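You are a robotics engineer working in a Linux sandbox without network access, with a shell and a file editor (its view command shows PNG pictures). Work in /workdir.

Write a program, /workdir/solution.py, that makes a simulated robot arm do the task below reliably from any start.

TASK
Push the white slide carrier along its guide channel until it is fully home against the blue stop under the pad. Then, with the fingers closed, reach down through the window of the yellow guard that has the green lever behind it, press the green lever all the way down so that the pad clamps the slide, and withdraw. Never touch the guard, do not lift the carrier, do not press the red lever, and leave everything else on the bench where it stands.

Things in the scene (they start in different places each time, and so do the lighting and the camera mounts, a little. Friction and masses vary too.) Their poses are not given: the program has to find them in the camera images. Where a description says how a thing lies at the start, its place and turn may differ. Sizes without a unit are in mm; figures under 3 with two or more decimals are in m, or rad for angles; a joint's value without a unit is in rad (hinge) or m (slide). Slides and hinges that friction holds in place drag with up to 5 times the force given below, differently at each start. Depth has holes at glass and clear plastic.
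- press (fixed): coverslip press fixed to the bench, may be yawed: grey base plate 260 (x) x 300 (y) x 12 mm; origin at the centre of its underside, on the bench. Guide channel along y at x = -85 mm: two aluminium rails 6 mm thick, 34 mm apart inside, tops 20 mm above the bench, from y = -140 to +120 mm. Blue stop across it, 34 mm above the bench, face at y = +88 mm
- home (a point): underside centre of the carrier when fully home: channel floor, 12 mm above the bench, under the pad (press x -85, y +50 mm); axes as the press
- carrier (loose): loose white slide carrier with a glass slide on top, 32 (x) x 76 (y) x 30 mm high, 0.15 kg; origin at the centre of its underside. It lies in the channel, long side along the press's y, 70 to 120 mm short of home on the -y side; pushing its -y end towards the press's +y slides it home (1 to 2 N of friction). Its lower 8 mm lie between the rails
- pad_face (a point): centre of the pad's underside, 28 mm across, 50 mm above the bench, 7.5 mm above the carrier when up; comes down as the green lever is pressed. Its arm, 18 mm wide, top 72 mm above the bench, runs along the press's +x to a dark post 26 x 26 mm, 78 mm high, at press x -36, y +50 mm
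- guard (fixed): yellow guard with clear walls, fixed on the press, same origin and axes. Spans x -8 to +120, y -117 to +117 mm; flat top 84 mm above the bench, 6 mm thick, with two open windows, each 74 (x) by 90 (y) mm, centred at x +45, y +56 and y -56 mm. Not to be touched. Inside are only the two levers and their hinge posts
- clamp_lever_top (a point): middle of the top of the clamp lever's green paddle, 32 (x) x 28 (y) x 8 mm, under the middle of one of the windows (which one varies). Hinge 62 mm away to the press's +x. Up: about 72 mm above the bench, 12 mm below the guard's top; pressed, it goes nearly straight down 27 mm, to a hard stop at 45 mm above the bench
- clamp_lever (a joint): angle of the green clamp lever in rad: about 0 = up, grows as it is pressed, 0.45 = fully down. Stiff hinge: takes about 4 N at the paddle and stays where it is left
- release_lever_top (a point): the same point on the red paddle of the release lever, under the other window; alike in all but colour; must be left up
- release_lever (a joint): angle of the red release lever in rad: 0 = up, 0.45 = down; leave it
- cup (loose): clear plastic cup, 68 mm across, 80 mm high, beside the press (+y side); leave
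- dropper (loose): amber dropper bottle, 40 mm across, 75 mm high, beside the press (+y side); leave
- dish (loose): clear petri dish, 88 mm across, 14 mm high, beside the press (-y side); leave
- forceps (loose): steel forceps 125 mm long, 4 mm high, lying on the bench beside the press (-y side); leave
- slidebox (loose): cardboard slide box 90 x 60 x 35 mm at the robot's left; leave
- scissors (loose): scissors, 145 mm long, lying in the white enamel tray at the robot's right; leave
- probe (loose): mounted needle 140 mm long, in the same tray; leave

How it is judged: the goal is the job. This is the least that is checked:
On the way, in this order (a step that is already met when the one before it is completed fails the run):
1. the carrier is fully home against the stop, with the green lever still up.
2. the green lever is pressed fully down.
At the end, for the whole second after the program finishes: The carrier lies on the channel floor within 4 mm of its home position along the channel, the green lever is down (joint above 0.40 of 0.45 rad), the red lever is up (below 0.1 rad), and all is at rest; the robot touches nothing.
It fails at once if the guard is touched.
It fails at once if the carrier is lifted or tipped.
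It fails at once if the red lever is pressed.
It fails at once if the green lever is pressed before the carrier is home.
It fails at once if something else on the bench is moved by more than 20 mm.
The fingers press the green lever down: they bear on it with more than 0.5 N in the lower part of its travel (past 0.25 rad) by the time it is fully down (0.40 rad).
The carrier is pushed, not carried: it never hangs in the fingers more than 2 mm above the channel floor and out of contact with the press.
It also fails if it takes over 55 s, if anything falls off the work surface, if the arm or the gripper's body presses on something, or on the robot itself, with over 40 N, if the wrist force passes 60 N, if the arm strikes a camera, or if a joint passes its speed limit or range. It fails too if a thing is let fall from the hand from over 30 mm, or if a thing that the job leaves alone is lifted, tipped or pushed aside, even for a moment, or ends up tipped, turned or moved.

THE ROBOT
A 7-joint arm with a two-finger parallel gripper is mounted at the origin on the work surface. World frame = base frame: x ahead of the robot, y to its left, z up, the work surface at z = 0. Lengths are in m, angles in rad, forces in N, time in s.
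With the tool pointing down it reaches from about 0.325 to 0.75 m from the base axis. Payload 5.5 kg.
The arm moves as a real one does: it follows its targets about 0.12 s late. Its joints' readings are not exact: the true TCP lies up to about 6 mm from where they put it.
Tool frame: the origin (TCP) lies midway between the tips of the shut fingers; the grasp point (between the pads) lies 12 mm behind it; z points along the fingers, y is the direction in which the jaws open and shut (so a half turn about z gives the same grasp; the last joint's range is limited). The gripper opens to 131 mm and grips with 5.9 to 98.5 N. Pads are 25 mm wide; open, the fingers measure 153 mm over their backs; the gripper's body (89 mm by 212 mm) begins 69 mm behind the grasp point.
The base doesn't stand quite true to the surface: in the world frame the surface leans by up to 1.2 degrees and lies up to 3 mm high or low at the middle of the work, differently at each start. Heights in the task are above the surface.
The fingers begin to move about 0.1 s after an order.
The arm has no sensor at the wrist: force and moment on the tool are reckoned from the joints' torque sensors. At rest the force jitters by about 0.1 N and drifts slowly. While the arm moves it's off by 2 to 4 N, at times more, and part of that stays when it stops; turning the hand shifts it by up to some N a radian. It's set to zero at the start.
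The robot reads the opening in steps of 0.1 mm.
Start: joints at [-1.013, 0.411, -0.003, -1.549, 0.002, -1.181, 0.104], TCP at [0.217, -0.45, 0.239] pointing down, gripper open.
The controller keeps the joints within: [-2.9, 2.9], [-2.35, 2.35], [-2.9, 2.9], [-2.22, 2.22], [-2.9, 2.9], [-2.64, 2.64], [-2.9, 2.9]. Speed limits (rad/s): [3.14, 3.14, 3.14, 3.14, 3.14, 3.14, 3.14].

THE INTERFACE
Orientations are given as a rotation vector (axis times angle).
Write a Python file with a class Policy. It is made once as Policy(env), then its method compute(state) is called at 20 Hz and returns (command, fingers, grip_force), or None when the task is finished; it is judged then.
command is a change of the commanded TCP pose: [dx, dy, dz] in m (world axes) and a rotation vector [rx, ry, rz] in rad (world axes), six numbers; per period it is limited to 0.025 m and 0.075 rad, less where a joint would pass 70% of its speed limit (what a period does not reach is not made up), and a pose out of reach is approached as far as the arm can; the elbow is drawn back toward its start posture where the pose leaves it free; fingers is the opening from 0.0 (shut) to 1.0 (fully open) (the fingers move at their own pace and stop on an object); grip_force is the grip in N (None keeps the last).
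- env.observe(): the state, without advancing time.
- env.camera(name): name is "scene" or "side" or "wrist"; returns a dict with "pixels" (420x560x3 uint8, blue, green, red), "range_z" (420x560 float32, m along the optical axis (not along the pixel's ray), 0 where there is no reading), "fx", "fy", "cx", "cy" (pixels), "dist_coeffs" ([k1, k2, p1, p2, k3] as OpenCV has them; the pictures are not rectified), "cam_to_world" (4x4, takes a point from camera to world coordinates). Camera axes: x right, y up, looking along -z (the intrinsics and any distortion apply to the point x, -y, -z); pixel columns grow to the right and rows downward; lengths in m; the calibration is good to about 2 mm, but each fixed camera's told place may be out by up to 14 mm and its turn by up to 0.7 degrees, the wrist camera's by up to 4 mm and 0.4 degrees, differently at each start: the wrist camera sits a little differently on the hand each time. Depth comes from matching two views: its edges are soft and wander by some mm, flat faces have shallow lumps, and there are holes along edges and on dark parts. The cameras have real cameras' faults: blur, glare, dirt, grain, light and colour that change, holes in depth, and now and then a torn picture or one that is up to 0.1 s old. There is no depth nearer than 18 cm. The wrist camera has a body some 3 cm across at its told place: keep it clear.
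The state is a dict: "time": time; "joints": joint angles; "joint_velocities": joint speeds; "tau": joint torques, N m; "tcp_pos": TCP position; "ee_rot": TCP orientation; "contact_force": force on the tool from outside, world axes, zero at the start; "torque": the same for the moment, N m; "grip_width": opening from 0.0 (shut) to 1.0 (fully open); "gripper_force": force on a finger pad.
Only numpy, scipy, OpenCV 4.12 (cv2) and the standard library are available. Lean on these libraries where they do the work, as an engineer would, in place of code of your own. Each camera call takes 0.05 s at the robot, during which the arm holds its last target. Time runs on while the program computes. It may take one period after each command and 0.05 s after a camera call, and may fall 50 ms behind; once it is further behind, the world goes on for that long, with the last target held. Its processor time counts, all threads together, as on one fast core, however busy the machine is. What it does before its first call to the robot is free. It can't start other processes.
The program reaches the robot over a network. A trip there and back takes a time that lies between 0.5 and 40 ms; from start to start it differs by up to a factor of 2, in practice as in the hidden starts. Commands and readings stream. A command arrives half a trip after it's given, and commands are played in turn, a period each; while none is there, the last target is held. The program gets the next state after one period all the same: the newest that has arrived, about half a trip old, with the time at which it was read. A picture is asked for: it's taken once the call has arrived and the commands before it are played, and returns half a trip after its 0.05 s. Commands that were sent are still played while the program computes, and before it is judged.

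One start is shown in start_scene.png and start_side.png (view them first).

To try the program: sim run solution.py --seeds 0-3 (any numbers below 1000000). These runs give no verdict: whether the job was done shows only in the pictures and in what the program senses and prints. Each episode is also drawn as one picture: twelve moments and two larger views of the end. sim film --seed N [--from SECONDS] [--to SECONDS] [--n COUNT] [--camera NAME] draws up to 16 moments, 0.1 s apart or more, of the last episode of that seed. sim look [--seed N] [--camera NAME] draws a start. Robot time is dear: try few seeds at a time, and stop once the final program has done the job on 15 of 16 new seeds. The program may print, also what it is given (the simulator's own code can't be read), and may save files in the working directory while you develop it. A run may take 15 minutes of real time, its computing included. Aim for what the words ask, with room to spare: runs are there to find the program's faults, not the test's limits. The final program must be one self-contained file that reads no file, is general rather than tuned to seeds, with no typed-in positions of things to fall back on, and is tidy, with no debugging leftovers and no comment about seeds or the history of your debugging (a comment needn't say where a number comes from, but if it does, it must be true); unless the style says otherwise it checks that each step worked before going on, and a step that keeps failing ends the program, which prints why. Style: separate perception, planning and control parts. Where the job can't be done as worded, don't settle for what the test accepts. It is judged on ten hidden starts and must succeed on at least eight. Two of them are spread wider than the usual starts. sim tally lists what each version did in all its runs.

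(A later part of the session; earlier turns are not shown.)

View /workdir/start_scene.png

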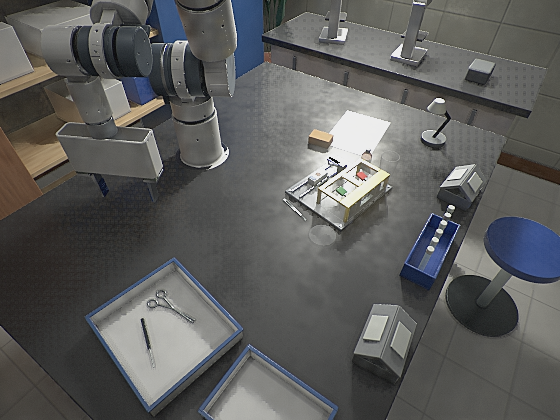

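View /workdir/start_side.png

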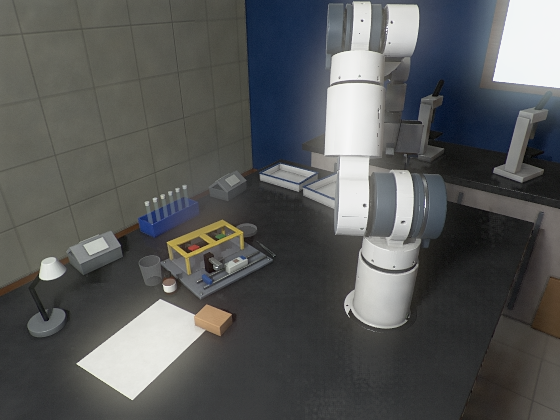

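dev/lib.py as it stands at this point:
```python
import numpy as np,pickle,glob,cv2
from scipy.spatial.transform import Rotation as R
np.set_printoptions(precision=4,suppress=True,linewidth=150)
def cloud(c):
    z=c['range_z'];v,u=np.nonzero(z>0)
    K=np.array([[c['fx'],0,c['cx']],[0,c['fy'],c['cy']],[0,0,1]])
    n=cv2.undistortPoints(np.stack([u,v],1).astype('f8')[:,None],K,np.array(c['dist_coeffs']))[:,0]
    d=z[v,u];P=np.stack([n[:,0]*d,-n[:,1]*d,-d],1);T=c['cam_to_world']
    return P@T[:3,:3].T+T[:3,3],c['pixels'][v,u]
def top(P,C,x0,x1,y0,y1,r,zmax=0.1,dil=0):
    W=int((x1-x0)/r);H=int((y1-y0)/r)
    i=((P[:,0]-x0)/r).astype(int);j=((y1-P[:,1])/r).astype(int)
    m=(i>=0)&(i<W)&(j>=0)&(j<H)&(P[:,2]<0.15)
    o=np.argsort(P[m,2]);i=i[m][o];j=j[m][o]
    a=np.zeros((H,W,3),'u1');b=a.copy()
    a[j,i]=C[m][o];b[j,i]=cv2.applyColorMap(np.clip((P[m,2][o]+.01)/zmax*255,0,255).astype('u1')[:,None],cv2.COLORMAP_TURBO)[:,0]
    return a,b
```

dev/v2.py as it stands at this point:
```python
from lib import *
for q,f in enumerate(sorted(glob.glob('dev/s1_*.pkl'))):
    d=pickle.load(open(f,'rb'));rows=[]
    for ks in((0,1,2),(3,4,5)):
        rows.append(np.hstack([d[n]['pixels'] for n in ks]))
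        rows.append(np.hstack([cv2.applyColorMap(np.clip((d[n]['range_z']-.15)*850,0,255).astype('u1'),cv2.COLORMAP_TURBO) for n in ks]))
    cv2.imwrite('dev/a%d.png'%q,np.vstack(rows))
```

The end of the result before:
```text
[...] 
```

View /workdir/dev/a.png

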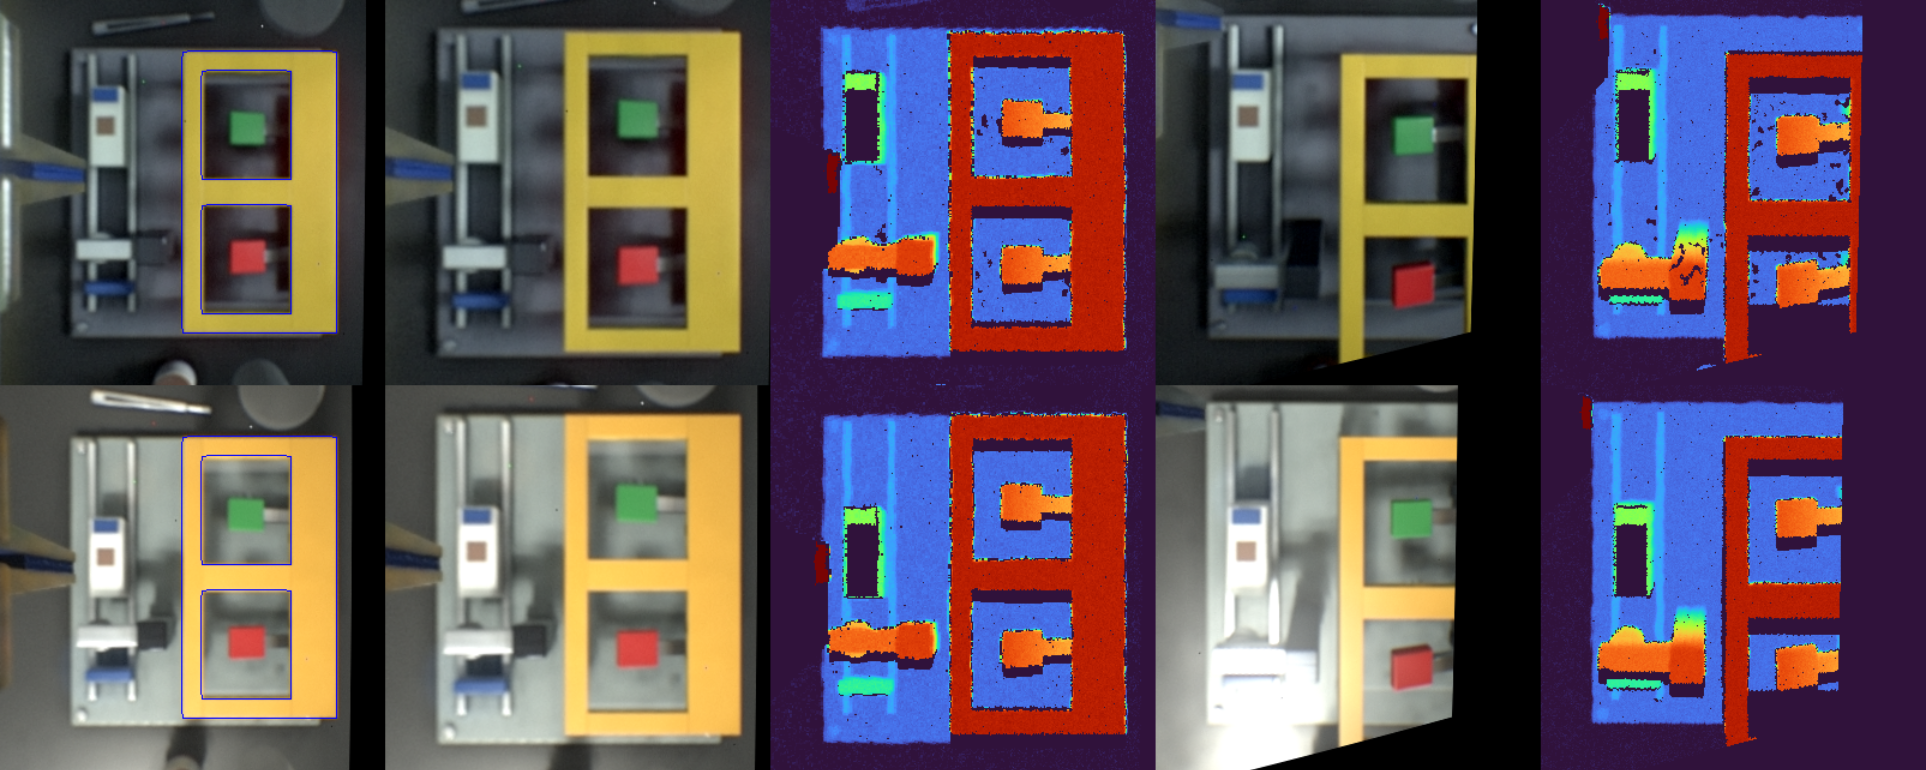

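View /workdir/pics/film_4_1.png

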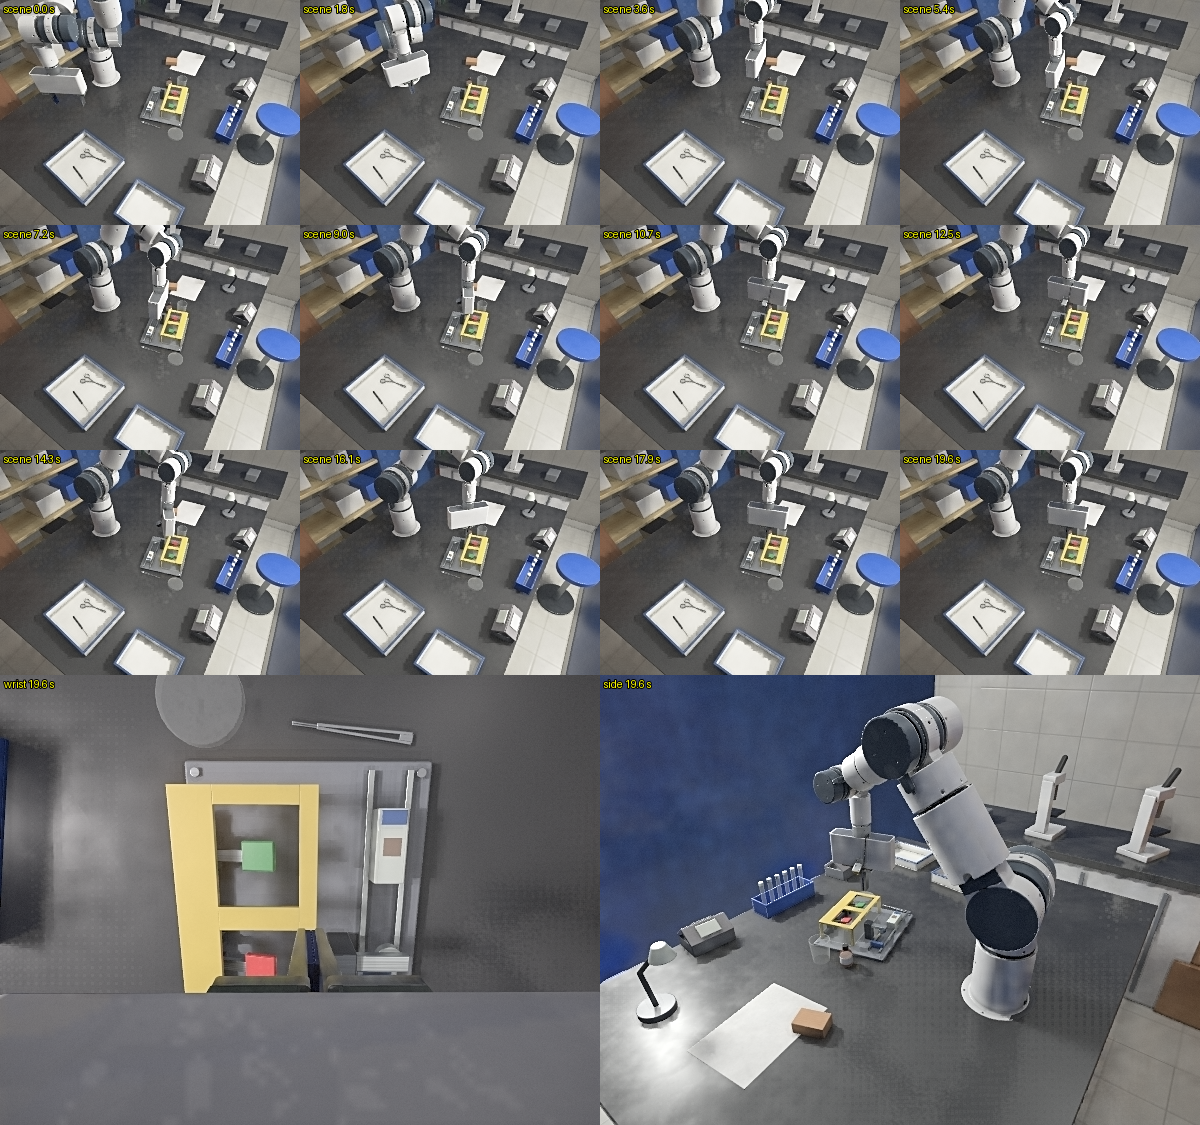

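```bash
cd /workdir; cat > solution.py <<'E'
"""Coverslip press: push the slide carrier home, then press the green clamp lever.

Perception  finds the press in depth pictures and reads off the carrier and the levers.
Planning    turns that into tool poses.
Control     moves the tool, freely or until it meets a stop.
Policy      runs the steps and checks each with the wrist camera.

Lengths are in m, angles in rad, forces in N. Unless said otherwise, coordinates are in the
press frame: origin on the bench under the middle of the base plate, z up.
"""
from dataclasses import dataclass

import cv2
import numpy as np
from scipy.spatial.transform import Rotation

# The press, as the task describes it.
PLATE_HALF = (0.130, 0.150)
PLATE_TOP = 0.012
GUARD_X, GUARD_HALF_Y, GUARD_TOP = (-0.008, 0.120), 0.117, 0.084
WINDOW_X, WINDOW_Y, WINDOW_HALF = 0.045, 0.056, (0.037, 0.045)
CHANNEL_X = -0.085
CARRIER_TOP = 0.042
HOME_REAR_Y = 0.012             # the carrier's -y end when it is home
PADDLE_UP, PADDLE_DOWN = 0.072, 0.045


class StepFailed(Exception):
    """A step cannot be completed; the message says why."""


@dataclass
class Frame:
    """A pose in the world."""
    pos: np.ndarray
    rot: Rotation

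    def to_world(self, points):
        return self.rot.apply(points) + self.pos

    def to_local(self, points):
        return self.rot.inv().apply(points - self.pos)


# ---------------------------------------------------------------------------- perception

def in_box(x, y, half_x, half_y):
    return (abs(x) <= half_x) & (abs(y) <= half_y)


def in_guard(x, y):
    return (x >= GUARD_X[0]) & (x <= GUARD_X[1]) & (abs(y) <= GUARD_HALF_Y)


def on_guard_top(x, y):
    return in_guard(x, y) & ~in_box(x - WINDOW_X, abs(y) - WINDOW_Y, *WINDOW_HALF)


class Picture:
    """One camera picture, with its depth turned into world points and heights above the bench."""

    def __init__(self, shot):
        self.pixels = shot["pixels"]
        self.matrix = np.array([[shot["fx"], 0, shot["cx"]], [0, shot["fy"], shot["cy"]], [0, 0, 1]])
        self.distortion = np.asarray(shot["dist_coeffs"], float)
        pose = np.asarray(shot["cam_to_world"])
        self.camera = Frame(pose[:3, 3], Rotation.from_matrix(pose[:3, :3] * [1, -1, -1]))

        rows, cols = np.nonzero(shot["range_z"] > 0)
        if len(rows) < 5000:
            raise StepFailed("the picture has almost no depth")
        rays = cv2.undistortPoints(np.c_[cols, rows].astype(float)[:, None], self.matrix, self.distortion)
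        rays = np.c_[rays[:, 0], np.ones(len(rows))]
        self.points = self.camera.to_world(rays * shot["range_z"][rows, cols, None])
        self.bench = self._fit_bench()
        self.heights = self.points[:, 2] - self.points[:, :2] @ self.bench[:2] - self.bench[2]
        self.height_image = np.full(shot["range_z"].shape, -1, np.float32)
        self.height_image[rows, cols] = self.heights

    def _fit_bench(self):
        """The bench as z = a x + b y + c: the dominant plane near z = 0 in front of the robot."""
        x, y, z = self.points.T
        near = self.points[(x > 0.2) & (np.hypot(x, y) < 0.9) & (abs(y) < 0.5) & (abs(z) < 0.06)]
        if len(near) < 1000:
            raise StepFailed("the bench is not in the picture")
        near = near[::len(near) // 3000 + 1]
        design, z = np.c_[near[:, :2], np.ones(len(near))], near[:, 2]
        triples = np.random.default_rng(0).integers(len(near), size=(300, 3))
        planes = (np.linalg.pinv(design[triples]) @ z[triples, None])[..., 0]
        residuals = z[:, None] - design @ planes.T
        # Nothing lies below the bench, which tells it from the top of the base plate.
        support = (abs(residuals) < 0.003).sum(0) - 2 * (residuals < -0.008).sum(0)
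        plane = planes[np.argmax(support)]
        for _ in range(3):
            inliers = abs(design @ plane - z) < 0.004
            plane = np.linalg.lstsq(design[inliers], z[inliers], rcond=None)[0]
        return plane

    def frame_on_bench(self, x, y, yaw):
        normal = np.r_[-self.bench[:2], 1.0]
        lean, _ = Rotation.align_vectors([normal / np.linalg.norm(normal)], [[0, 0, 1]])
        return Frame(np.array([x, y, self.bench @ [x, y, 1]]), lean * Rotation.from_euler("z", yaw))

    def top_view(self, image, frame, xs, ys, height):
        """The image resampled on a level grid of the frame: one row per y, one column per x."""
        x, y = np.meshgrid(xs, ys)
        grid = frame.to_world(np.c_[x.ravel(), y.ravel(), np.full(x.size, height)])
        spots, _ = cv2.projectPoints(self.camera.to_local(grid), np.zeros(3), np.zeros(3),
                                     self.matrix, self.distortion)
        return cv2.remap(image, spots.reshape(*x.shape, 2).astype(np.float32), None,
                         cv2.INTER_NEAREST, borderValue=-1)


def search_press(picture):
    """Rough press frame and its score, by matching bench, plate and guard levels at every yaw."""
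    cell, corner, shape, radius = 0.005, np.array([0.05, -0.6]), (240, 200), 45
    col, row = np.floor((picture.points[:, :2] - corner) / cell).astype(int).T
    inside = (row >= 0) & (row < shape[0]) & (col >= 0) & (col < shape[1])
    levels = np.zeros((*shape, 3), np.float32)
    for layer, (height, band) in enumerate([(0.0, 0.005), (PLATE_TOP, 0.006), (GUARD_TOP, 0.010)]):
        chosen = inside & (abs(picture.heights - height) < band)
        levels[row[chosen], col[chosen], layer] = 1

    u, v = np.meshgrid(*[np.arange(-radius, radius + 1) * cell] * 2)
    matches = []
    for yaw in np.radians(np.arange(-180, 180, 5)):
        x, y = u * np.cos(yaw) + v * np.sin(yaw), v * np.cos(yaw) - u * np.sin(yaw)
        plate, guard = in_box(x, y, *PLATE_HALF), in_guard(x, y)
        rim = in_box(x, y, PLATE_HALF[0] + 0.02, PLATE_HALF[1] + 0.02) & ~plate
        template = np.dstack([0.5 * rim - 0.5 * plate,
                              0.5 * (plate & ~guard) - 0.5 * rim,
                              2.0 * on_guard_top(x, y) - 1.0 * ((plate | rim) & ~guard)])
        response = cv2.matchTemplate(levels, template.astype(np.float32), cv2.TM_CCORR)
        _, score, _, place = cv2.minMaxLoc(response)
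        matches.append((score, *(corner + (np.array(place) + radius + 0.5) * cell), yaw))
    score, x, y, yaw = max(matches)
    if score < 500:
        raise StepFailed("the press is not in the picture")
    return picture.frame_on_bench(x, y, yaw), score


def refine_press(picture, press):
    """Exact press frame, by aligning the outline of the guard's top from a rough one."""
    cell = 0.001
    xs, ys = np.arange(-40, 151) * cell, np.arange(-150, 151) * cell
    outline = cv2.GaussianBlur(on_guard_top(*np.meshgrid(xs, ys)).astype(np.float32), (0, 0), 1)
    origin = np.array([-xs[0], -ys[0]]) / cell
    press = picture.frame_on_bench(*press.pos[:2], press.rot.as_euler("ZYX")[0])
    for blur in (21, 5):
        seen = abs(picture.top_view(picture.height_image, press, xs, ys, GUARD_TOP) - GUARD_TOP) < 0.006
        try:
            match, warp = cv2.findTransformECC(
                outline, seen.astype(np.float32), np.eye(2, 3, dtype=np.float32), cv2.MOTION_EUCLIDEAN,
                (cv2.TERM_CRITERIA_COUNT | cv2.TERM_CRITERIA_EPS, 50, 1e-5), None, blur)
        except cv2.error:
            raise StepFailed("the guard's outline cannot be aligned") from None
        centre = press.to_world(np.r_[(warp @ np.r_[origin, 1] - origin) * cell, 0])
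        yaw = press.rot.as_euler("ZYX")[0] + np.arctan2(warp[1, 0], warp[0, 0])
        press = picture.frame_on_bench(*centre[:2], yaw)
    if match < 0.75:
        raise StepFailed(f"the guard's outline matches poorly ({match:.2f})")
    return press


def find_carrier_rear(picture, press):
    """y of the carrier's -y end: the step from the channel floor up to its top."""
    cell, span = 0.0005, 20
    xs, ys = CHANNEL_X + np.arange(-10, 11) * 0.001, np.arange(-0.145, 0.035, cell)
    heights = picture.top_view(picture.height_image, press, xs, ys, CARRIER_TOP)
    middle = (PLATE_TOP + CARRIER_TOP) / 2
    top = (heights > middle) & (heights < CARRIER_TOP + 0.006)
    floor = (heights > 0) & (heights <= middle)
    profile = top.mean(1) - floor.mean(1)       # holes, as on the glass slide, count for neither
    weights = np.linspace(0, 1, span + 1)[1:]
    step = np.correlate(profile, np.r_[-weights, 0, weights[::-1]], "valid") / (2 * weights.sum())
    if step.max() < 0.55:
        raise StepFailed("the carrier's end cannot be seen")
    return np.median(ys[span:-span][step > step.max() - 0.02])


def paddle_height(picture, press, window_y):
    """Height of the middle of the paddle under a window."""
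    x, y, z = press.to_local(picture.points).T
    on_paddle = (in_box(x - WINDOW_X, y - window_y, 0.009, 0.009)
                 & (z > PADDLE_DOWN - 0.012) & (z < GUARD_TOP - 0.004))
    if on_paddle.sum() < 25:
        raise StepFailed("a lever's paddle gives no depth")
    slope = np.c_[np.ones(on_paddle.sum()), x[on_paddle] - WINDOW_X]
    return np.linalg.lstsq(slope, z[on_paddle], rcond=None)[0][0]


def find_green_window(picture, press):
    """y of the window over the green paddle; the two are compared, so a colour cast cancels."""
    patch = np.arange(-8, 9) * 0.001
    greenness = {}
    for window_y in (-WINDOW_Y, WINDOW_Y):
        view = picture.top_view(picture.pixels, press, WINDOW_X + patch, window_y + patch, PADDLE_UP)
        _, green, red = np.median(view.reshape(-1, 3), axis=0)
        greenness[window_y] = (green - red) / (green + red + 1)
    if np.ptp(list(greenness.values())) < 0.1:
        raise StepFailed("the green lever cannot be told from the red one")
    return max(greenness, key=greenness.get)


@dataclass
class Reading:
    """What one wrist picture shows of the job."""
    press: Frame
    carrier_rear: float
    green_y: float
    green_height: float
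    red_height: float

    @property
    def carrier_home(self):
        return abs(self.carrier_rear - HOME_REAR_Y) < 0.0025

    @property
    def green_up(self):
        return self.green_height > PADDLE_UP - 0.004

    @property
    def green_down(self):
        return self.green_height < PADDLE_DOWN + 0.002

    @property
    def red_up(self):
        return self.red_height > PADDLE_UP - 0.004


def read_press(picture, rough_press, green_y=None):
    press = refine_press(picture, rough_press)
    if green_y is None:
        green_y = find_green_window(picture, press)
    return Reading(press, find_carrier_rear(picture, press), green_y,
                   paddle_height(picture, press, green_y), paddle_height(picture, press, -green_y))


# ------------------------------------------------------------------------------ planning

# Tool positions from which the wrist camera sees the whole guard and the channel.
# The later ones move the glare if the first gives no reading.
VIEWPOINTS = [(-0.065, 0.010, 0.220), (-0.060, 0.045, 0.235), (-0.080, 0.025, 0.270)]
TRAVEL_HEIGHT = GUARD_TOP + 0.030
PUSH_HEIGHT = 0.029             # above the rails, below the top of the stop
PUSH_LEAN = np.radians(8)       # the tapered fingers meet the carrier with their tips, low down
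TIP_HALF_THICKNESS = 0.007
STOP_MARGIN = 0.009             # a stop is sought this far either side of where it should be


@dataclass
class Stroke:
    """A straight push against a stop, with the way in and the way out."""
    above: Frame                # clear of the press, over the start
    start: Frame                # just short of the thing to be pushed
    stop: np.ndarray            # world position of the tool at the stop
    way_out: list
    max_force: float


def tool_pose(press, position, lean=0.0):
    """Tool pointing down with the camera on the press's +x side, the tips leaning towards +y."""
    return Frame(press.to_world(position), press.rot * Rotation.from_euler("x", np.pi + lean))


def plan_push(reading):
    def pose(y, z):
        return tool_pose(reading.press, [CHANNEL_X, y, z], PUSH_LEAN)

    stop_y = HOME_REAR_Y - TIP_HALF_THICKNESS
    start_y = reading.carrier_rear - TIP_HALF_THICKNESS - 0.018
    leave_y = stop_y - 0.018
    return Stroke(pose(start_y, TRAVEL_HEIGHT), pose(start_y, PUSH_HEIGHT), pose(stop_y, PUSH_HEIGHT).pos,
                  [pose(leave_y, PUSH_HEIGHT), pose(leave_y, TRAVEL_HEIGHT)], max_force=18.0)


def plan_clamp(reading):
    def pose(z):
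        return tool_pose(reading.press, [WINDOW_X - 0.002, reading.green_y, z])

    # The paddle slopes when down, so the fingers' edge meets it a little above its middle.
    return Stroke(pose(TRAVEL_HEIGHT), pose(PADDLE_UP + 0.014), pose(PADDLE_DOWN + 0.002).pos,
                  [pose(TRAVEL_HEIGHT)], max_force=36.0)


# ------------------------------------------------------------------------------- control

PERIOD = 0.05
GRIP_FORCE = 50.0
TRAVEL_SPEED, NEAR_SPEED, TURN_SPEED = 0.40, 0.12, 1.0      # peak values
PUSH_SPEED, CREEP_SPEED = 0.030, 0.005
STOP_FORCE = 6.0                # rise over the sliding force that marks a stop
BUMP_FORCE = 12.0               # change of force that ends a move meant to be free


class Arm:
    """Motions as generators that yield one command per period; `state` is kept fresh from outside."""

    def __init__(self, state):
        self.state = state
        self.target = self.pose

    @property
    def pose(self):
        return Frame(np.array(self.state["tcp_pos"]), Rotation.from_rotvec(self.state["ee_rot"]))

    @property
    def force(self):
        return np.array(self.state["contact_force"])

    def step(self, shift=(0, 0, 0), turn=(0, 0, 0)):
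        self.target = Frame(self.target.pos + shift, Rotation.from_rotvec(turn) * self.target.rot)
        return np.r_[shift, turn].astype(float)

    def settle(self):
        """Wait for rest in free space, then take the pose reached as the target."""
        for count in range(20):
            yield self.step()
            if count >= 6 and np.abs(self.state["joint_velocities"]).max() < 0.015:
                break
        self.target = self.pose

    def move(self, goal, speed, guarded=False):
        """Straight move that starts and ends smoothly."""
        shift, turn = goal.pos - self.target.pos, (goal.rot * self.target.rot.inv()).as_rotvec()
        duration = 1.5 * max(np.linalg.norm(shift) / speed, np.linalg.norm(turn) / TURN_SPEED, 0.25)
        phase = np.linspace(0, 1, int(duration / PERIOD) + 2)
        tare = self.force
        for share in np.diff(3 * phase ** 2 - 2 * phase ** 3):
            if guarded and np.linalg.norm(self.force - tare) > BUMP_FORCE:
                raise StepFailed("the fingers met something on the way down")
            yield self.step(shift * share, turn * share)

    def reach(self, goal, speed, guarded=False):
        """Move, come to rest and make sure of having arrived."""
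        for _ in range(3):
            yield from self.move(goal, speed, guarded)
            yield from self.settle()
            if np.linalg.norm(self.pose.pos - goal.pos) < 0.002:
                return
        raise StepFailed("the arm cannot reach a pose that the job needs")

    def push_to_stop(self, stop, max_force):
        """Push straight towards `stop`, creeping near it, until the force rises above the sliding force."""
        direction = (stop - self.target.pos) / np.linalg.norm(stop - self.target.pos)
        tare, loads, speed = self.force, [], 0.0
        while True:
            to_go = (stop - self.pose.pos) @ direction
            load = (tare - self.force) @ direction
            loads.append(load)
            sliding = np.median(loads[-24:-6]) if len(loads) > 12 else load
            at_stop = to_go < STOP_MARGIN and np.mean(loads[-2:]) > sliding + STOP_FORCE
            if at_stop or to_go < -STOP_MARGIN or np.linalg.norm(tare - self.force) > max_force:
                break
            wanted = np.clip(CREEP_SPEED + 3.0 * (to_go - STOP_MARGIN), CREEP_SPEED, PUSH_SPEED)
            speed = min(wanted, speed + 0.005)
            yield self.step(direction * speed * PERIOD)
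        # The arm lags its target: take back the lead so that the force does not go on growing.
        yield self.step(-direction * max((self.target.pos - self.pose.pos) @ direction, 0.0))

    def rise(self, height):
        yield from self.move(Frame(self.target.pos + [0, 0, height], self.target.rot), NEAR_SPEED)

    def stroke(self, plan):
        yield from self.reach(plan.above, TRAVEL_SPEED)
        try:
            yield from self.reach(plan.start, NEAR_SPEED, guarded=True)
        except StepFailed:
            yield from self.move(plan.above, NEAR_SPEED)
            raise
        yield from self.push_to_stop(plan.stop, plan.max_force)
        for pose in plan.way_out:
            yield from self.move(pose, NEAR_SPEED)


# -------------------------------------------------------------------------------- policy

ATTEMPTS = 3


class Policy:
    def __init__(self, env):
        self.env = env
        self.arm = Arm(env.observe())
        self.commands = self.run()

    def compute(self, state):
        self.arm.state = state
        command = next(self.commands, None)
        return None if command is None else (command, 0.0, GRIP_FORCE)

    def run(self):
        try:
            yield from self.job()
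        except StepFailed as reason:
            print(f"Stopped: {reason}.")
        yield from self.arm.settle()

    def job(self):
        reading = yield from self.survey(self.locate_press())
        if self.arm.state["grip_width"] > 0.02:
            raise StepFailed("the fingers do not shut")

        for _ in range(ATTEMPTS):
            yield from self.arm.stroke(plan_push(reading))
            reading = yield from self.survey(reading.press, reading.green_y)
            if reading.carrier_home:
                break
        else:
            raise StepFailed(f"the carrier stays {1000 * (HOME_REAR_Y - reading.carrier_rear):.1f} mm short of home")
        if not reading.green_up:
            raise StepFailed("the green lever is down before its turn")

        for _ in range(ATTEMPTS):
            yield from self.arm.stroke(plan_clamp(reading))
            reading = yield from self.survey(reading.press, reading.green_y)
            if reading.green_down:
                break
        else:
            raise StepFailed(f"the green lever stays {1000 * (reading.green_height - PADDLE_DOWN):.1f} mm above its stop")
        if not reading.carrier_home:
            raise StepFailed("the carrier has left its home position")
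        if not reading.red_up:
            raise StepFailed("the red lever is not up")
        print("Done: the carrier is home, the green lever is down and the red lever is up.")

    def locate_press(self):
        """Rough press frame from the fixed camera that sees it best."""
        for _ in range(ATTEMPTS):
            found = []
            for name in ("scene", "side"):
                try:
                    found.append(search_press(Picture(self.env.camera(name))))
                except StepFailed:
                    continue
            if found:
                return max(found, key=lambda match: match[1])[0]
        raise StepFailed("neither fixed camera shows the press")

    def survey(self, press, green_y=None):
        """Read the press with the wrist camera. Without `green_y` this is the first, rough look."""
        for viewpoint in VIEWPOINTS:
            yield from self.arm.reach(tool_pose(press, viewpoint), TRAVEL_SPEED)
            for _ in range(2):
                try:
                    picture = Picture(self.env.camera("wrist"))
                    if green_y is None:
                        press, _ = search_press(picture)
                    return read_press(picture, press, green_y)
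                except StepFailed as reason:
                    trouble = reason
        raise StepFailed(f"no reading from any viewpoint: {trouble}")
E
cat > dev/tail.py <<'E'

import pickle,time,os
np.set_printoptions(precision=4,suppress=True,linewidth=170)
_P=Policy;_read=read_press;_push=Arm.push_to_stop;REC={'shots':[],'log':[],'push':[]};CUR={}
def read_press(pic,rough,g=None):
    try: r=_read(pic,rough,g)
    except StepFailed as e: print('  READFAIL',e);raise
    tp=CUR['arm'].pose.to_local(pic.points);tp=tp[np.linalg.norm(tp,axis=1)<.03]
    print('t %.1f press'%CUR['arm'].state['time'],r.press.pos,'yaw %.1f rear %.1f gy %.0f gh %.1f rh %.1f'%(np.degrees(r.press.rot.as_euler('ZYX')[0]),r.carrier_rear*1e3,r.green_y*1e3,r.green_height*1e3,r.red_height*1e3),'tip',np.round(np.median(tp,0)*1e3,1) if g is None and len(tp) else '')
    CUR['press']=r.press;REC.setdefault('reads',[]).append((r.press.pos,r.press.rot.as_rotvec()));return r
def push(self,stop,mf):
    i=len(REC['log']);f0=self.force
    yield from _push(self,stop,mf)
    pr=CUR['press'];REC['push'].append((i,len(REC['log']),pr.pos,pr.rot.as_rotvec()))
    print('   stop t %.1f at'%self.state['time'],np.round(pr.to_local(self.pose.pos)*1e3,1),'F',np.round(pr.rot.inv().apply(self.force-f0),1))
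Arm.push_to_stop=push
class Env:
    def __init__(s,e): s.e=e
    def observe(s): return s.e.observe()
    def camera(s,n): c=s.e.camera(n);REC['shots'].append((n,c));return c
class Policy(_P):
    def __init__(s,env): super().__init__(Env(env));CUR['arm']=s.arm
    def compute(s,st):
        REC['log'].append((st,s.arm.target.pos.copy()));c=super().compute(st)
        if c is None:
            n='/workdir/dev/r_%d.pkl'%int(time.time()*1000);pickle.dump(REC,open(n,'wb'));print(n)
        return c
E
cat solution.py dev/tail.py > dev/t.py
cat > dev/off.py <<'E'
import sys;sys.path.insert(0,'.');sys.path.insert(0,'dev')
from solution import *
from lib import pickle,glob
import time
for f in sorted(glob.glob('dev/s1_*.pkl')):
    d=pickle.load(open(f,'rb'))
    for n in ('scene','side',0,1):
        t=time.time();p=Picture(d[n]);fr,s=search_press(p);print(n,fr.pos,s,time.time()-t)
        if n in(0,1):
            try: print(read_press(p,fr),time.time()-t)
            except StepFailed as e: print(e)
E
python3 dev/off.py
```

```text
scene [ 0.5325 -0.0225 -0.004 ] 1696.5 0.5116231441497803
side [ 0.5225 -0.0225 -0.0081] 1221.0 0.46869850158691406
0 [ 0.5275 -0.0125 -0.0005] 1986.0 0.44792842864990234
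Reading(press=Frame(pos=array([ 0.5266, -0.0105, -0.0005]), rot=Rotation.from_matrix(array([[ 0.9669, -0.2546,  0.0158],
                            [ 0.2548,  0.967 , -0.0092],
                            [-0.0129,  0.0129,  0.9998]]))), carrier_rear=np.float64(-0.09999999999999995), green_y=-0.056, green_height=np.float64(0.07181806716254811), red_height=np.float64(0.072961048357241)) 0.5315189361572266
1 [ 0.5275 -0.0125 -0.0006] 1894.5 0.45947885513305664
Reading(press=Frame(pos=array([ 0.5264, -0.0119, -0.0006]), rot=Rotation.from_matrix(array([[ 0.9663, -0.2568,  0.0154],
                            [ 0.257 ,  0.9664, -0.0083],
                            [-0.0127,  0.012 ,  0.9998]]))), carrier_rear=np.float64(-0.09974999999999995), green_y=-0.056, green_height=np.float64(0.07197836587530743), red_height=np.float64(0.07314101529249938)) 0.5289139747619629
scene [0.5675 0.0675 0.0047] 1555.0 0.46298670768737793
side [0.5875 0.0675 0.0033] 1250.0 0.4805457592010498
0 [0.5725 0.0625 0.0017] 2000.0 0.46349310874938965
Reading(press=Frame(pos=array([0.5725, 0.0656, 0.0018]), rot=Rotation.from_matrix(array([[ 0.9668,  0.2554, -0.0029],
                            [-0.2554,  0.9666, -0.0222],
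                            [-0.0029,  0.0222,  0.9998]]))), carrier_rear=np.float64(-0.05824999999999991), green_y=-0.056, green_height=np.float64(0.07146904350407282), red_height=np.float64(0.07294948623626046)) 0.5388832092285156
1 [0.5675 0.0625 0.0016] 1762.0 0.3884904384613037
Reading(press=Frame(pos=array([0.5721, 0.065 , 0.0016]), rot=Rotation.from_matrix(array([[ 0.9655,  0.2603, -0.0032],
                            [-0.2603,  0.9653, -0.0213],
                            [-0.0025,  0.0214,  0.9998]]))), carrier_rear=np.float64(-0.05874999999999991), green_y=-0.056, green_height=np.float64(0.07162758522076926), red_height=np.float64(0.07305889459281743)) 0.45734071731567383
```

```bash
cd /workdir; sim run dev/t.py --seeds 1-2
cat > dev/f.py <<'E'
from lib import *
import sys
fs=sys.argv[1:];rows=[]
for f in fs:
    d=pickle.load(open(f,'rb'));row=[]
    for k,(i,j,p,r) in enumerate(d['push']):
        Q=R.from_rotvec(r).inv();L=d['log'][i:j+25]
        P=np.array([Q.apply(s['tcp_pos']-p) for s,_ in L])*1e3;F=np.array([Q.apply(s['contact_force']) for s,_ in L]);F-=F[0]
        im=np.full((400,800,3),255,'u1');ax=1 if abs(P[0,0]+85)<10 else 2
        for v in range(-10,40,5): cv2.line(im,(0,320-8*v),(800,320-8*v),(200,200,200));cv2.putText(im,str(v),(0,320-8*v),0,.4,(0,0,0))
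        t=np.arange(len(L))*780/len(L)+20
        for a,c in enumerate([(0,0,255),(0,160,0),(255,0,0)]):
            cv2.polylines(im,[np.c_[t,320-8*F[:,a]*(-1 if a==1 else 1)].astype('i4')],0,c)
        for q in range(0,len(L),10): cv2.putText(im,'%.0f'%P[q,ax],(int(t[q]),15),0,.4,(0,0,0));cv2.putText(im,'%.0f'%P[q,0],(int(t[q]),30),0,.35,(0,0,200));cv2.putText(im,'%.0f'%P[q,3-ax],(int(t[q]),45),0,.35,(200,0,0))
        row.append(im)
    row=(row+[np.zeros((400,800,3),'u1')]*2)[:2];rows.append(np.hstack(row))
cv2.imwrite('dev/a.png',np.vstack(rows))
E
python3 dev/f.py $(ls dev/r_*.pkl | tail -2)
```

View /workdir/dev/a.png

```text
seed 1: ran (26.36 s, 1.11 s of it while the program computed)
  peaks (forces smoothed over 0.04 s; joint_speed as a share of its limit): {'wrist_N': 14.62, 'joint_speed': 0.28}
  printed:
    t 5.4 press [ 0.5269 -0.0104 -0.0005] yaw 14.9 rear -100.0 gy -56 gh 71.9 rh 73.0 tip [10.8 -2.2 -8.1]
       stop t 13.3 at [-84.9  -2.1  29.1] F [-3.1 -6.6  0.7]
    t 15.6 press [ 0.5266 -0.0098 -0.0006] yaw 14.6 rear 12.0 gy -56 gh 71.8 rh 72.9 tip 
       stop t 22.5 at [ 43.1 -56.6  45.3] F [-5.9  3.  13.9]
    t 24.6 press [ 0.5265 -0.01   -0.0006] yaw 14.8 rear 10.8 gy -56 gh 44.4 rh 72.9 tip 
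    Done: the carrier is home, the green lever is down and the red lever is up.
    /workdir/dev/r_1799218587553.pkl
seed 2: ran (25.11 s, 0.66 s of it while the program computed)
  peaks (forces smoothed over 0.04 s; joint_speed as a share of its limit): {'wrist_N': 14.5, 'joint_speed': 0.34}
  printed:
    t 5.3 press [0.5725 0.066  0.0018] yaw -14.9 rear -58.7 gy -56 gh 71.6 rh 72.8 tip [ 9.5  1.1 -8.2]
       stop t 12.9 at [-84.8   1.5  28.9] F [ 1.3 -9.5  2.1]
    t 15.4 press [0.5729 0.066  0.0018] yaw -15.0 rear 12.8 gy -56 gh 71.5 rh 72.8 tip 
       stop t 20.8 at [ 43.7 -55.8  46. ] F [-1.6 -2.  12.4]
    t 23.4 press [0.5728 0.0661 0.0018] yaw -14.9 rear 11.3 gy -56 gh 44.3 rh 72.9 tip 
    Done: the carrier is home, the green lever is down and the red lever is up.
    /workdir/dev/r_1799218588366.pkl
seed 1 drawn, picture: /workdir/pics/film_6_1.png
seed 2 drawn, picture: /workdir/pics/film_6_2.png
2 run
```

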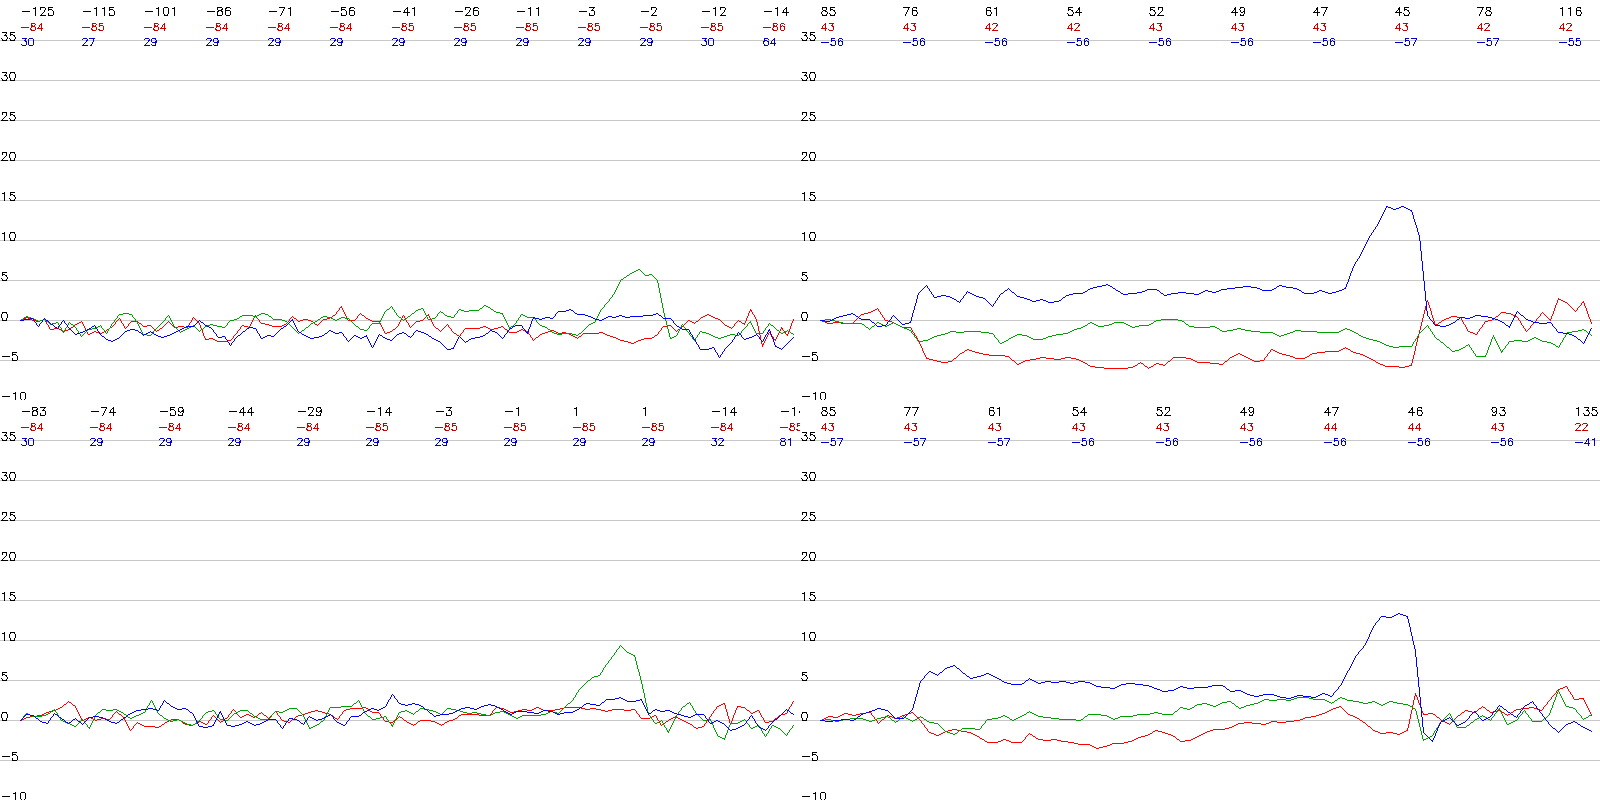

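```bash
cd /workdir; cat > dev/z.py <<'E'
import sys;sys.path.insert(0,'.');sys.path.insert(0,'dev')
from solution import *
from lib import pickle,glob
rows=[]
for f in sys.argv[1:]:
    d=pickle.load(open(f,'rb'));row=[]
    for (n,c),(p,r) in list(zip([s for s in d['shots'] if s[0]=='wrist'],d['reads']))[-2:]:
        pic=Picture(c);fr=Frame(p,Rotation.from_rotvec(r));xs=np.arange(-.115,-.055,.00025);ys=np.arange(-.01,.11,.00025)
        a=pic.top_view(pic.pixels,fr,xs,ys,.042);h=pic.top_view(pic.height_image,fr,xs,ys,.042)
        h=cv2.applyColorMap(np.clip(h*3200,0,255).astype('u1'),cv2.COLORMAP_TURBO)
        for im in(a,h):
            for y in(.012,.088): cv2.line(im,(0,int((y+.01)*4000)),(50,int((y+.01)*4000)),(0,0,255))
        row+=[a,h];print(fr.to_local(pic.camera.pos))
    rows.append(np.hstack(row))
cv2.imwrite('dev/a.png',np.vstack(rows))
E
python3 dev/z.py $(ls dev/r_*.pkl | tail -2); sim film --seed 1 --from 8 --to 14.5 --n 12 --camera side
```

View /workdir/dev/a.png

View /workdir/pics/film_6_1.png

```text
[0.0123 0.019  0.4017]
[0.013  0.0193 0.4023]
[0.0124 0.019  0.4006]
[0.012  0.0202 0.3998]
picture: /workdir/pics/part_0_1.png
```

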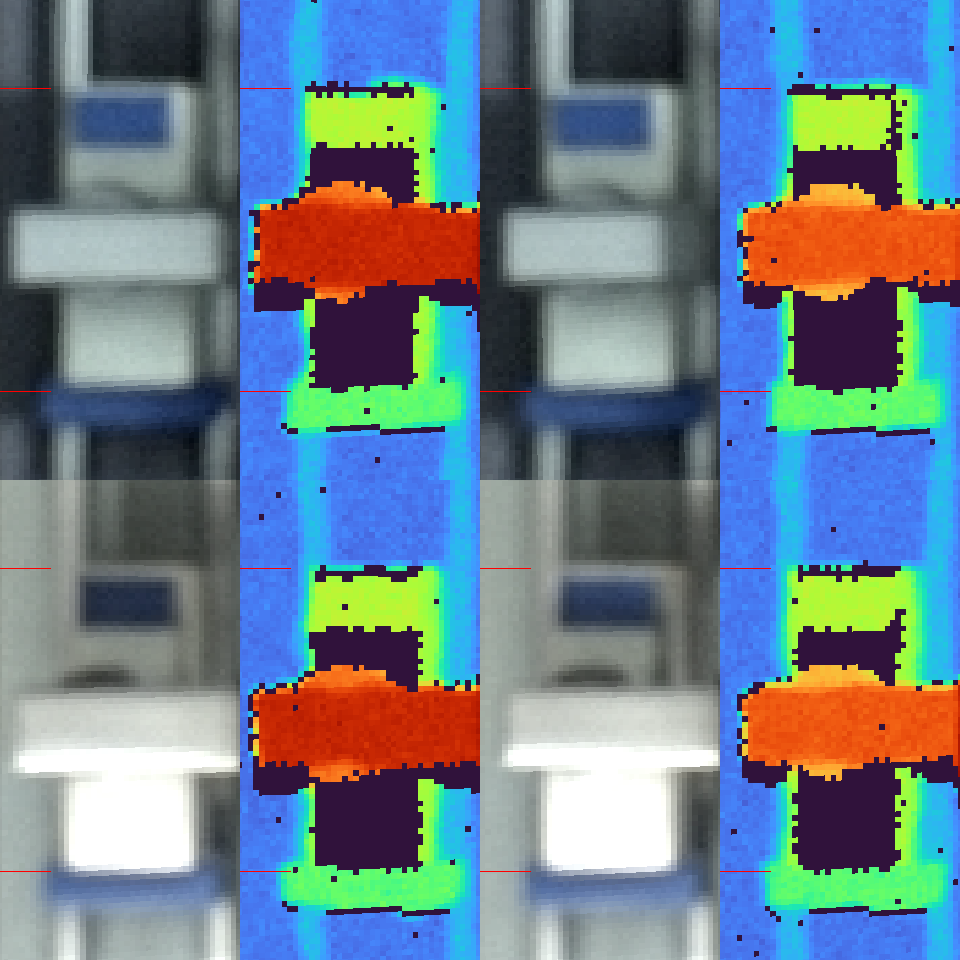

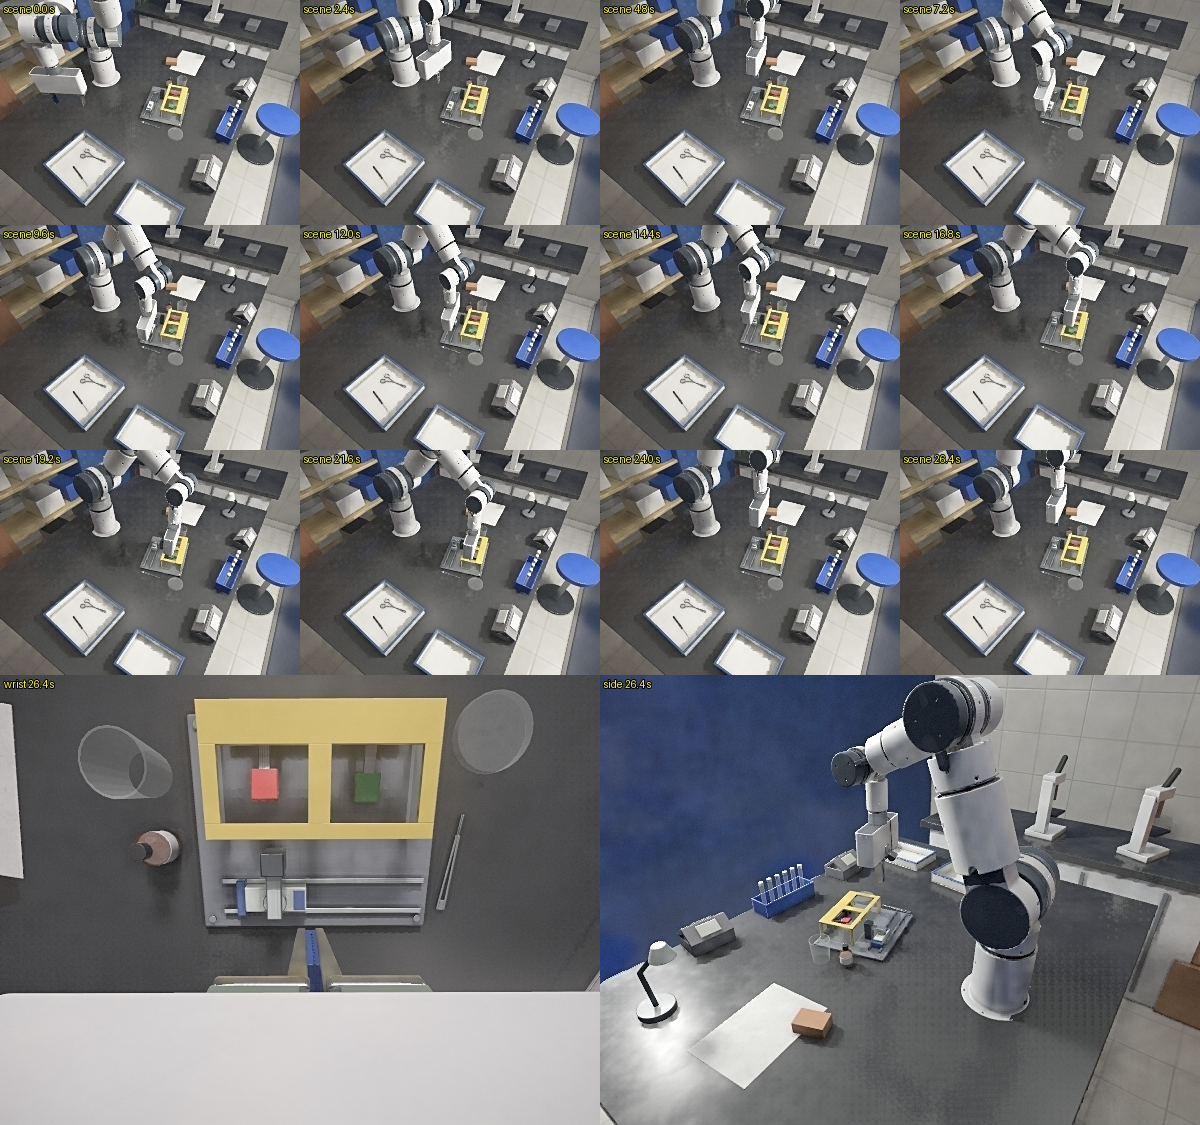

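```bash
cd /workdir; sim film --seed 1 --from 12.2 --to 14.0 --n 4 --camera wrist; ls pics
```

View /workdir/pics/part_0_1.png

```text
picture: /workdir/pics/part_1_1.png
film_4_1.png
film_4_2.png
film_6_1.png
film_6_2.png
part_0_1.png
part_1_1.png
```

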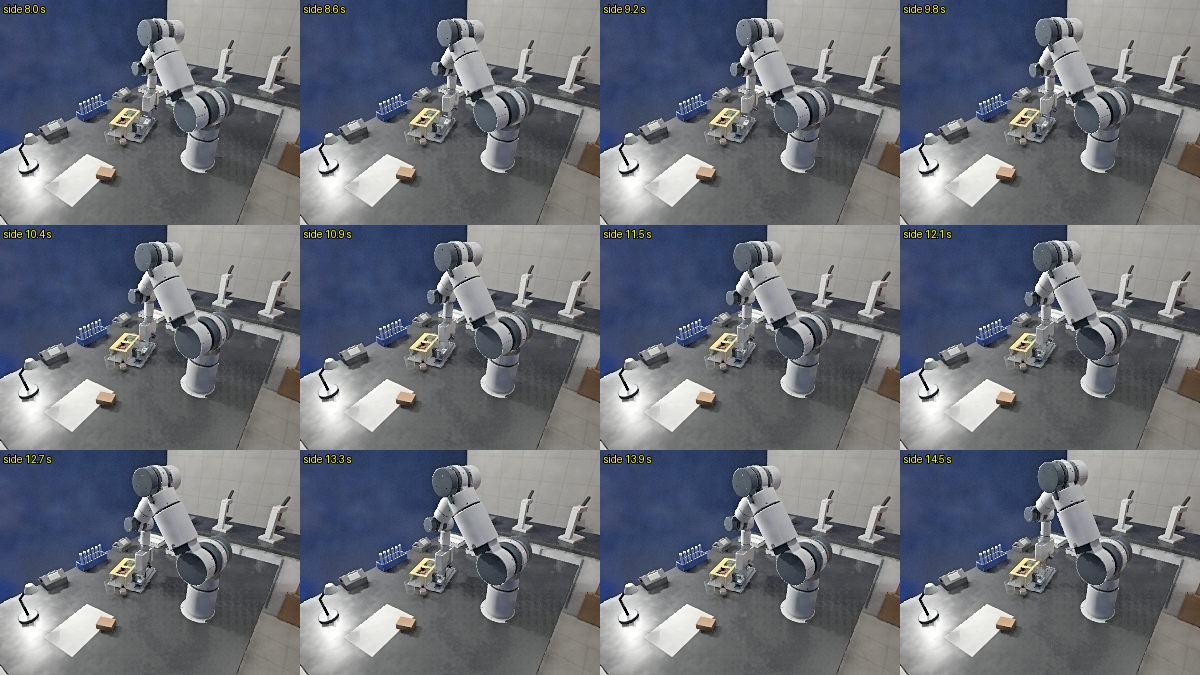

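View /workdir/pics/part_1_1.png

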